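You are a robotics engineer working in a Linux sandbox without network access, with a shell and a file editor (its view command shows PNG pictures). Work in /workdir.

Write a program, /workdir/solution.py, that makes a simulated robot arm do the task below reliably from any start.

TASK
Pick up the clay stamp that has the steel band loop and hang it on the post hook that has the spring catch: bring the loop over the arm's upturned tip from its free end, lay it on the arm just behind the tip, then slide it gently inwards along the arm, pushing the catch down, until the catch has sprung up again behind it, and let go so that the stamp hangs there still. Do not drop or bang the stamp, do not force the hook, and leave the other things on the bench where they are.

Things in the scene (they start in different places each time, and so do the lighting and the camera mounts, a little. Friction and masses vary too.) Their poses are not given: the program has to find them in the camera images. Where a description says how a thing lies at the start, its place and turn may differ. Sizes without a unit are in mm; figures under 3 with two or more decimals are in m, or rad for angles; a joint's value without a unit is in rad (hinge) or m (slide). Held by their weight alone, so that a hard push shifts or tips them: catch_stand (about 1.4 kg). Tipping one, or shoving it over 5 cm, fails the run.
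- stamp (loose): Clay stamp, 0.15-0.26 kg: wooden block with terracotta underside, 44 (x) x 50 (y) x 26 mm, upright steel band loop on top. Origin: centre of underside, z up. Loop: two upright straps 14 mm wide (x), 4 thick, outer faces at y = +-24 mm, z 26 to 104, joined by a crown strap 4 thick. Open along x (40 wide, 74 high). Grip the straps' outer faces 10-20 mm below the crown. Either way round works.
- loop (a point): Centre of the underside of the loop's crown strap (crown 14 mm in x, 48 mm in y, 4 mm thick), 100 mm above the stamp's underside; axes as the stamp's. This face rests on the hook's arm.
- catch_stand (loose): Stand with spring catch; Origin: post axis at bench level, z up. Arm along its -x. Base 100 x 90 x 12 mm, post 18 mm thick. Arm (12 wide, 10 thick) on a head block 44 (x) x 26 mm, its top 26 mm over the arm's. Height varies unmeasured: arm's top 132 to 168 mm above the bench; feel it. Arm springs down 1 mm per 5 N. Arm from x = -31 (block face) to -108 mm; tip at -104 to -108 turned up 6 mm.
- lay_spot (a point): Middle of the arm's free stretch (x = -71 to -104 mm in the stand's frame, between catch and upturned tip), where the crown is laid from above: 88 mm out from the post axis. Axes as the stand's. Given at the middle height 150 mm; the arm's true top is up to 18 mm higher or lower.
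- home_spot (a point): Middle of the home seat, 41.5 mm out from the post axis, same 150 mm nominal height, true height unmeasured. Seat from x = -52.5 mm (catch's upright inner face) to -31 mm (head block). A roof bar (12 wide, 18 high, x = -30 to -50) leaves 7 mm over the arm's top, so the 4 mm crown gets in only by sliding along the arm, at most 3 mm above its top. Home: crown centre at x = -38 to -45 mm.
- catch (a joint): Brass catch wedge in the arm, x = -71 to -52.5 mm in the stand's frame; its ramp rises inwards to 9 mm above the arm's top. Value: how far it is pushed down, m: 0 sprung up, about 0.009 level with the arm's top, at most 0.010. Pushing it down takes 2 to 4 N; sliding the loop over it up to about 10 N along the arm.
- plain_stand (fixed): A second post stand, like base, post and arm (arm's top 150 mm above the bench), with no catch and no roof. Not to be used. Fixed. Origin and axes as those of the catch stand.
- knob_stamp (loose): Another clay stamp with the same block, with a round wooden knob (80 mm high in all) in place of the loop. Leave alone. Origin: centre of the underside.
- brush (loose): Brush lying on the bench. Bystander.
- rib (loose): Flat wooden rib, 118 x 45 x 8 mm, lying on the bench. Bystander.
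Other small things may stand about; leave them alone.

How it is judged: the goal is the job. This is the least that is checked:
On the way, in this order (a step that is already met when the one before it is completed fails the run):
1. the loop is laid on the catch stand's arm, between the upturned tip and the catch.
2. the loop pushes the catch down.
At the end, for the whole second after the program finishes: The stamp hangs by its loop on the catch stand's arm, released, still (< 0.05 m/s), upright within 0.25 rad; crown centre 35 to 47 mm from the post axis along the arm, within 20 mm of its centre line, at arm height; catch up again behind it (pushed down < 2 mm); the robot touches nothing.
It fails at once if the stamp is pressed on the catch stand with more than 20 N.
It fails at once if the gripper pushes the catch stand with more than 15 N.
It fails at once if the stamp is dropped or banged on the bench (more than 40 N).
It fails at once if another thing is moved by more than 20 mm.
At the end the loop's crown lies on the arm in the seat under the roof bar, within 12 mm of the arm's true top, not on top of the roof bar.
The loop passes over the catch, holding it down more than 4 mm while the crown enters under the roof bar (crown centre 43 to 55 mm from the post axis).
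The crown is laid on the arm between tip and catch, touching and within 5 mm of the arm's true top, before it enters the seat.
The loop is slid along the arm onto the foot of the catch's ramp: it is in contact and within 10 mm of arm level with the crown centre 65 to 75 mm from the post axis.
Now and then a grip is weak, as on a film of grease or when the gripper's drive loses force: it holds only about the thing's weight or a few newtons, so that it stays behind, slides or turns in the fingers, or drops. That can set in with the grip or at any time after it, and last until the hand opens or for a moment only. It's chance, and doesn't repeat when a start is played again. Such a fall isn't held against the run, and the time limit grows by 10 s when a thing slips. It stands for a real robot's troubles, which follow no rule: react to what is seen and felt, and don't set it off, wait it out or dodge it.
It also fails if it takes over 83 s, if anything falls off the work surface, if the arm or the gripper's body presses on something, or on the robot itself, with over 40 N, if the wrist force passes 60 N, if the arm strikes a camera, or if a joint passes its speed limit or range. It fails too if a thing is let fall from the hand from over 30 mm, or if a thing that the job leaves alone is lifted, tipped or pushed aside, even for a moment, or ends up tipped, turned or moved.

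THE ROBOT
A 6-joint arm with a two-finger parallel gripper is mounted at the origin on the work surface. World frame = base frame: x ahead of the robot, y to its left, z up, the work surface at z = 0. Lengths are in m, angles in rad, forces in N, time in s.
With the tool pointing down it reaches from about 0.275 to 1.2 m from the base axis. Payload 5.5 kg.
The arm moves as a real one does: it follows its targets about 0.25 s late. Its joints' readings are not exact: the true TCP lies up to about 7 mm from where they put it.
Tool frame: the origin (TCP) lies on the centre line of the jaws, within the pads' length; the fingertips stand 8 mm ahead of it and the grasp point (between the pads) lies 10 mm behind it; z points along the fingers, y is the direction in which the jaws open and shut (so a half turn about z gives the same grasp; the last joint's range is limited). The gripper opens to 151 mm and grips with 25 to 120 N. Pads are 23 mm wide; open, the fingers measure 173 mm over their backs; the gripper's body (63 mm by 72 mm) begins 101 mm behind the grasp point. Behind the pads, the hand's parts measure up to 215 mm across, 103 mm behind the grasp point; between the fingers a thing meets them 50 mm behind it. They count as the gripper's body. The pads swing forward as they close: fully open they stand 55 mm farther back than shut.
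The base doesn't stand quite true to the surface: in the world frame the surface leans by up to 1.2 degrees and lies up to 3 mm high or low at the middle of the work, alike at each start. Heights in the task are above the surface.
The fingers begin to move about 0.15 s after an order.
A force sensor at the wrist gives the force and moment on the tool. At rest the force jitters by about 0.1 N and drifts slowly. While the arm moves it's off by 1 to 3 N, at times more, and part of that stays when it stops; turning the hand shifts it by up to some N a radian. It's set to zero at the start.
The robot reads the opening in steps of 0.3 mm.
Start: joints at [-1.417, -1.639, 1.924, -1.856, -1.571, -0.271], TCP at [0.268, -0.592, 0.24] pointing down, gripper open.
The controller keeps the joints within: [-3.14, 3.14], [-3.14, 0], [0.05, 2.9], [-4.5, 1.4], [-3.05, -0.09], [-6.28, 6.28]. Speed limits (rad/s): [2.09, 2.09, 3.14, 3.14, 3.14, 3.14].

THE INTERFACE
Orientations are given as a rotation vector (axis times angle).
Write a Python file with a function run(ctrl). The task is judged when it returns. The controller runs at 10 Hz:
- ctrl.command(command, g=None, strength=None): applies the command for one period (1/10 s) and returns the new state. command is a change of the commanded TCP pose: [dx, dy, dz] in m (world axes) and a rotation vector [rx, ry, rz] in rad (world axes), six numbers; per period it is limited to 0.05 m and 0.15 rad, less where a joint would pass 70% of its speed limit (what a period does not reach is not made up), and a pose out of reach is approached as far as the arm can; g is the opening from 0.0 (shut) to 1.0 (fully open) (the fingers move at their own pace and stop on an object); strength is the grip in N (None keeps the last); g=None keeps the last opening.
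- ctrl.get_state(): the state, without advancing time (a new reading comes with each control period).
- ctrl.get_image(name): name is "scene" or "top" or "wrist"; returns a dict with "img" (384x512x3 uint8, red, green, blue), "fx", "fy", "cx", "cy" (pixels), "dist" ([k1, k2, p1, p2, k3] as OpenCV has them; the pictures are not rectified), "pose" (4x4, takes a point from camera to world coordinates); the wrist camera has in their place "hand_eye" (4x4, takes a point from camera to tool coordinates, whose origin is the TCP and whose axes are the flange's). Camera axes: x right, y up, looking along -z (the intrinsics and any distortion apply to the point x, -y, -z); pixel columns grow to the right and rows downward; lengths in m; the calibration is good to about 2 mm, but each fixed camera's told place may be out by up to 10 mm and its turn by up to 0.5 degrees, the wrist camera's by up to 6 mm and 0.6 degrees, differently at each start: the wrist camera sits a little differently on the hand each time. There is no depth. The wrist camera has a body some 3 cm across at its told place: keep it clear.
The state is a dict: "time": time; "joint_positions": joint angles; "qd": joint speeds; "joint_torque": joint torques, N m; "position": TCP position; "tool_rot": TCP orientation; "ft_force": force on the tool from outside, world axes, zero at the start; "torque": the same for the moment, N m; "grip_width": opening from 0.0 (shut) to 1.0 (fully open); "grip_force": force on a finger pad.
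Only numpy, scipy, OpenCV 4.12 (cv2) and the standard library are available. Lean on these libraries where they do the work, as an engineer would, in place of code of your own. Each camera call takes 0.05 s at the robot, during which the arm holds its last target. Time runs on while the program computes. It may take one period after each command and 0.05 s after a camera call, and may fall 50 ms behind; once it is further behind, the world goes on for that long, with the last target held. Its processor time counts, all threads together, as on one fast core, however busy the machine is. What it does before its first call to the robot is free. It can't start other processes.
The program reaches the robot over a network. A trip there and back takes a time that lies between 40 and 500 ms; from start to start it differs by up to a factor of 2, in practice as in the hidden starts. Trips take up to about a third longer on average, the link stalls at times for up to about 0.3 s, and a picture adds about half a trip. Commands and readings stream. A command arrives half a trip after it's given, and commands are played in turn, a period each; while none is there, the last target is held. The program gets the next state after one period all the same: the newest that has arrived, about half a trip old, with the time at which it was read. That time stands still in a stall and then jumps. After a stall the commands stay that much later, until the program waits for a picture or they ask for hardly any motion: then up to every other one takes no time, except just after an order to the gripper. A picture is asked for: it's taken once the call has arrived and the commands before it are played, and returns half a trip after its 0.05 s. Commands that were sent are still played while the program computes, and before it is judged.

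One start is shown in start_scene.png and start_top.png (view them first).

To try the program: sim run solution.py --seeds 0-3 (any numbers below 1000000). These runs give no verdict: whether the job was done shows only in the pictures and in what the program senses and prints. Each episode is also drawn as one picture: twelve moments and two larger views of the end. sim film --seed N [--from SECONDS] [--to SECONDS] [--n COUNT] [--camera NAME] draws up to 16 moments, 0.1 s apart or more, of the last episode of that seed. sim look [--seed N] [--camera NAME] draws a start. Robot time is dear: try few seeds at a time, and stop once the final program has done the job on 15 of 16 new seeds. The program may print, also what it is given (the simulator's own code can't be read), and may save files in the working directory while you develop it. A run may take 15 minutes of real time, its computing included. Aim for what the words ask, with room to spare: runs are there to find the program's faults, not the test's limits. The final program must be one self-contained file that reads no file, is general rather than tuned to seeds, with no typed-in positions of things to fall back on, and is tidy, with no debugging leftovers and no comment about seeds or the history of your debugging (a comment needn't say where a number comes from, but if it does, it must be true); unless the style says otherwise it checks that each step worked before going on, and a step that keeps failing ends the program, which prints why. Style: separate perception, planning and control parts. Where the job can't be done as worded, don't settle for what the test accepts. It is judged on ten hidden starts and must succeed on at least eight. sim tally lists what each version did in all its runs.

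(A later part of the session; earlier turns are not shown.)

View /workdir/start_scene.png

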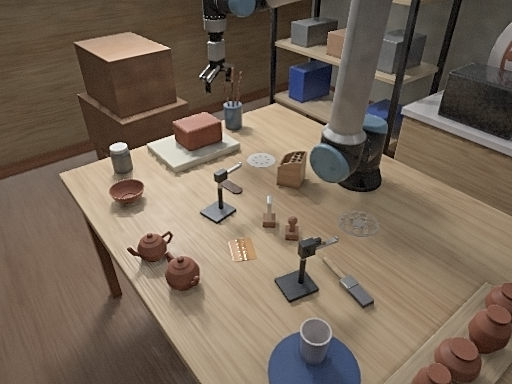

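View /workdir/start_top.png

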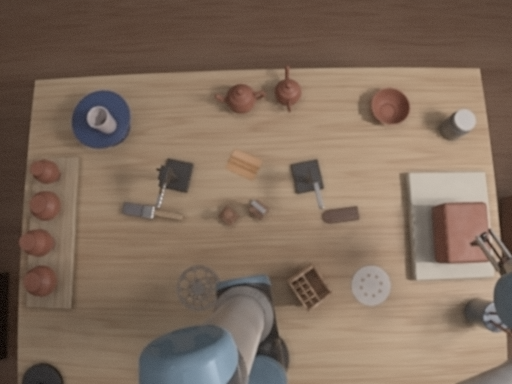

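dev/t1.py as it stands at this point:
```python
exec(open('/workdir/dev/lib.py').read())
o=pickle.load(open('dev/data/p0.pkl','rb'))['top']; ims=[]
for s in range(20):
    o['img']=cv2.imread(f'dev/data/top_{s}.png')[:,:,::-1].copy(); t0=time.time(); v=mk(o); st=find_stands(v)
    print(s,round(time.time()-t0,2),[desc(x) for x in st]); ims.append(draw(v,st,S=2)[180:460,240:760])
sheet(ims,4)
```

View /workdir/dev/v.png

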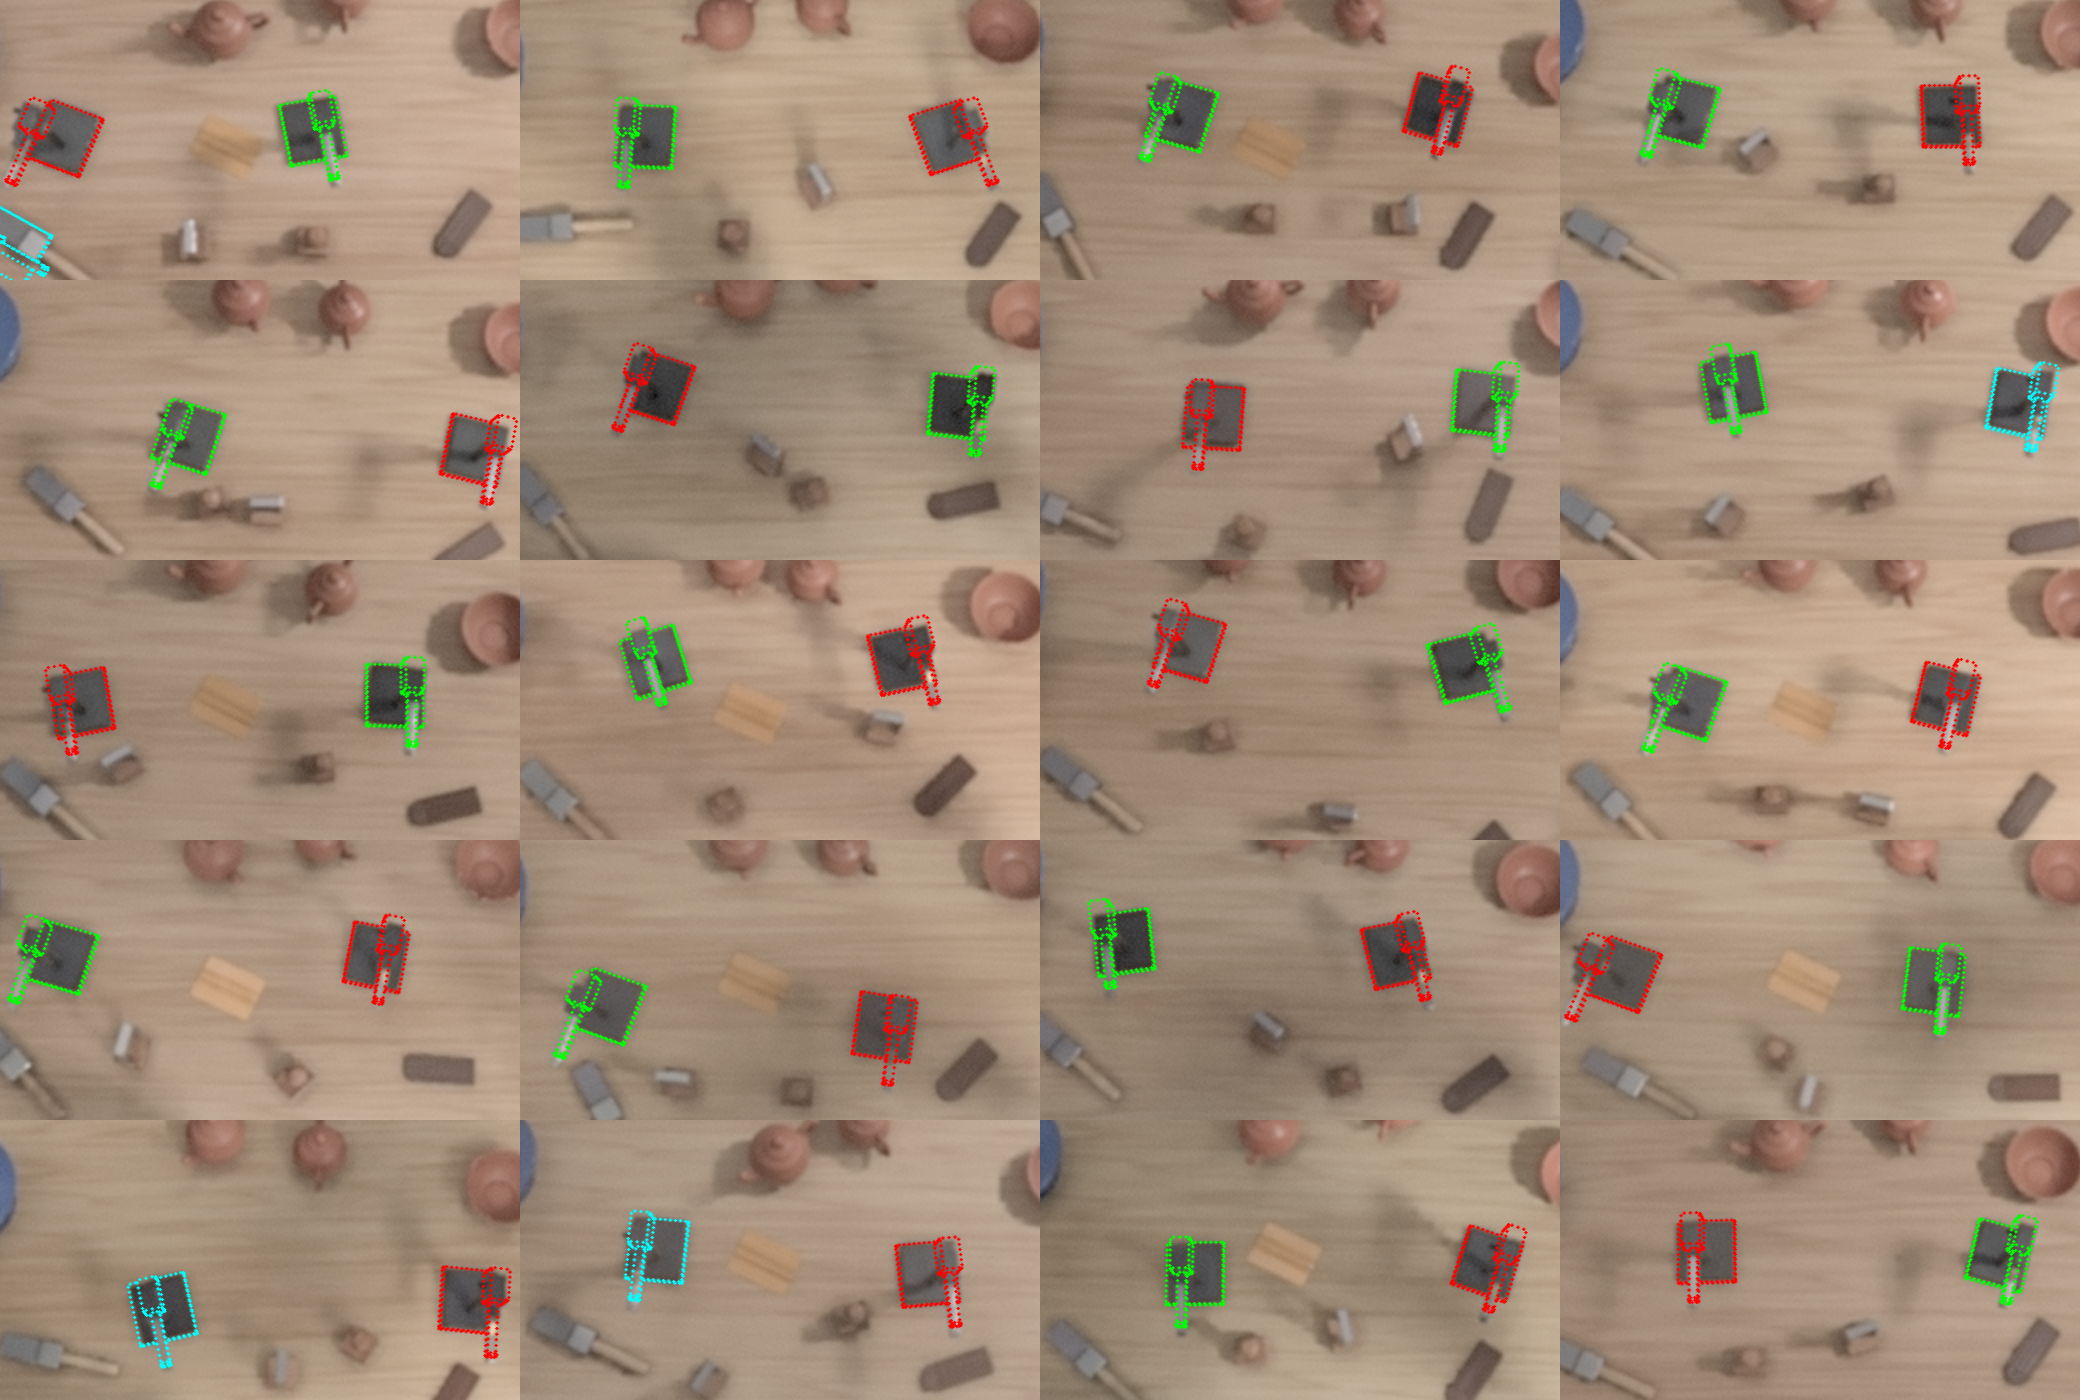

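```bash
cd /workdir; cat > dev/t2.py <<'E'
exec(open('/workdir/dev/lib.py').read())
ims=[]
BASE=Model([box((-50, 50), (-45, 45), (0, 12))])
wedge = [(x, y, z) for y in (-5, 5) for x, z in ((-71, 150.1), (-52.5, 150.1), (-52.5, 159))]
h0=[box((-31, 13), (-13, 13), (136, 176)), box((-104, -31), (-6, 6), (140, 150)),box((-108, -104), (-6, 6), (140, 156))]
HEAD=Model(h0+[box((-50, -31), (-6, 6), (157, 175)), np.array(wedge) * MM],step=2*MM); PH=Model(h0,step=2*MM)
for n,c in zip(B,[0,0,1,1,0,1]):
    out,_=pickle.load(open(f'dev/data/b_{n}.pkl','rb'))
    st=find_stands(mk(out[0])); vs=[mk(out[3]),mk(out[4])]
    for v in vs: v.block_hand()
    g=min(st,key=lambda s:np.linalg.norm(s.at()[:2]-vs[0].pose[:2,3]))
    r=[]
    for m in (BASE,HEAD if c else PH):
        t=search(turned(replace(g,model=m),span(.06,.03)),vs,grid(span(.027,.002),span(.027,.002),span(.021,.003)))
        t=refine(t,vs,[.01,.01,.01,1e-4,1e-4,.1,1]); r.append(t)
    print(n,desc(g),'|',desc(r[0]),'|',desc(r[1]),apply(np.linalg.inv(r[1].pose),r[0].at())*1000)
    if c: ims+=[draw(v,r,(r[1].at(-.03,0,.12),130,190),S=5,others=r) for v in vs]
sheet(ims,3)
E
OMP_NUM_THREADS=1 python3 dev/t2.py
```

View /workdir/dev/v.png

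```text
0.3054 [ 581.3 -336.6    0. ] rpy [ 0.   0.  -9.5] lift 1.6 s 0.34 | [ 592.6 -348.1   -9.1] rpy [  0.   -0.  -12.6] lift 1.6 s 0.39 | [ 580.2 -341.5  -11. ] rpy [ -0.    0.  -11.1] lift 1.6 s 0.35 [13.4882 -4.0976  1.9749]
0.3154 [674.4 184.2  -0. ] rpy [  0.    0.  -19.7] lift -0.0 s 0.31 | [685.  183.   -8.1] rpy [  0.   -0.  -18.8] lift -0.0 s 0.51 | [672.2 189.3 -18.9] rpy [  0.    0.  -19.1] lift -0.0 s 0.36 [14.1441 -1.778  10.7379]
0.3409 [630.6 124.5   0. ] rpy [ 0. -0. -3.] lift -0.3 s 0.22 | [645.1 123.2  -4.6] rpy [ 0.   0.  -4.7] lift -0.3 s 0.46 | [630.7 126.  -19.8] rpy [ 0.  0. -5.] lift -0.3 s 0.37 [14.6157 -1.5665 15.1935]
0.2991 [ 663.2 -305.8    0. ] rpy [-0. -0. -8.] lift -2.5 s 0.33 | [ 663.3 -311.3   -0.5] rpy [ -0.  -0. -10.] lift -2.5 s 0.43 | [ 650.9 -305.4   -5.1] rpy [ -0.    0.  -10.3] lift -2.5 s 0.40 [13.2919 -3.6427  4.6244]
0.3374 [ 639.2 -239.8    0. ] rpy [-0.   0.  -0.6] lift -1.0 s 0.33 | [ 639.4 -242.4   -6.7] rpy [-0.  -0.  -4.8] lift -1.0 s 0.47 | [ 625.8 -238.7   -6.1] rpy [-0.   0.  -5.2] lift -1.0 s 0.32 [13.8239 -2.5072 -0.6024]
0.3186 [ 705.7 -210.     0. ] rpy [-0.   0.  10.9] lift 0.2 s 0.32 | [ 702.4 -222.    -3.2] rpy [ 0.   0.  11.3] lift 0.2 s 0.34 | [ 687.9 -222.6   -5.6] rpy [-0.   0.  11.6] lift 0.2 s 0.37 [14.3915 -2.3647  2.4146]
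```

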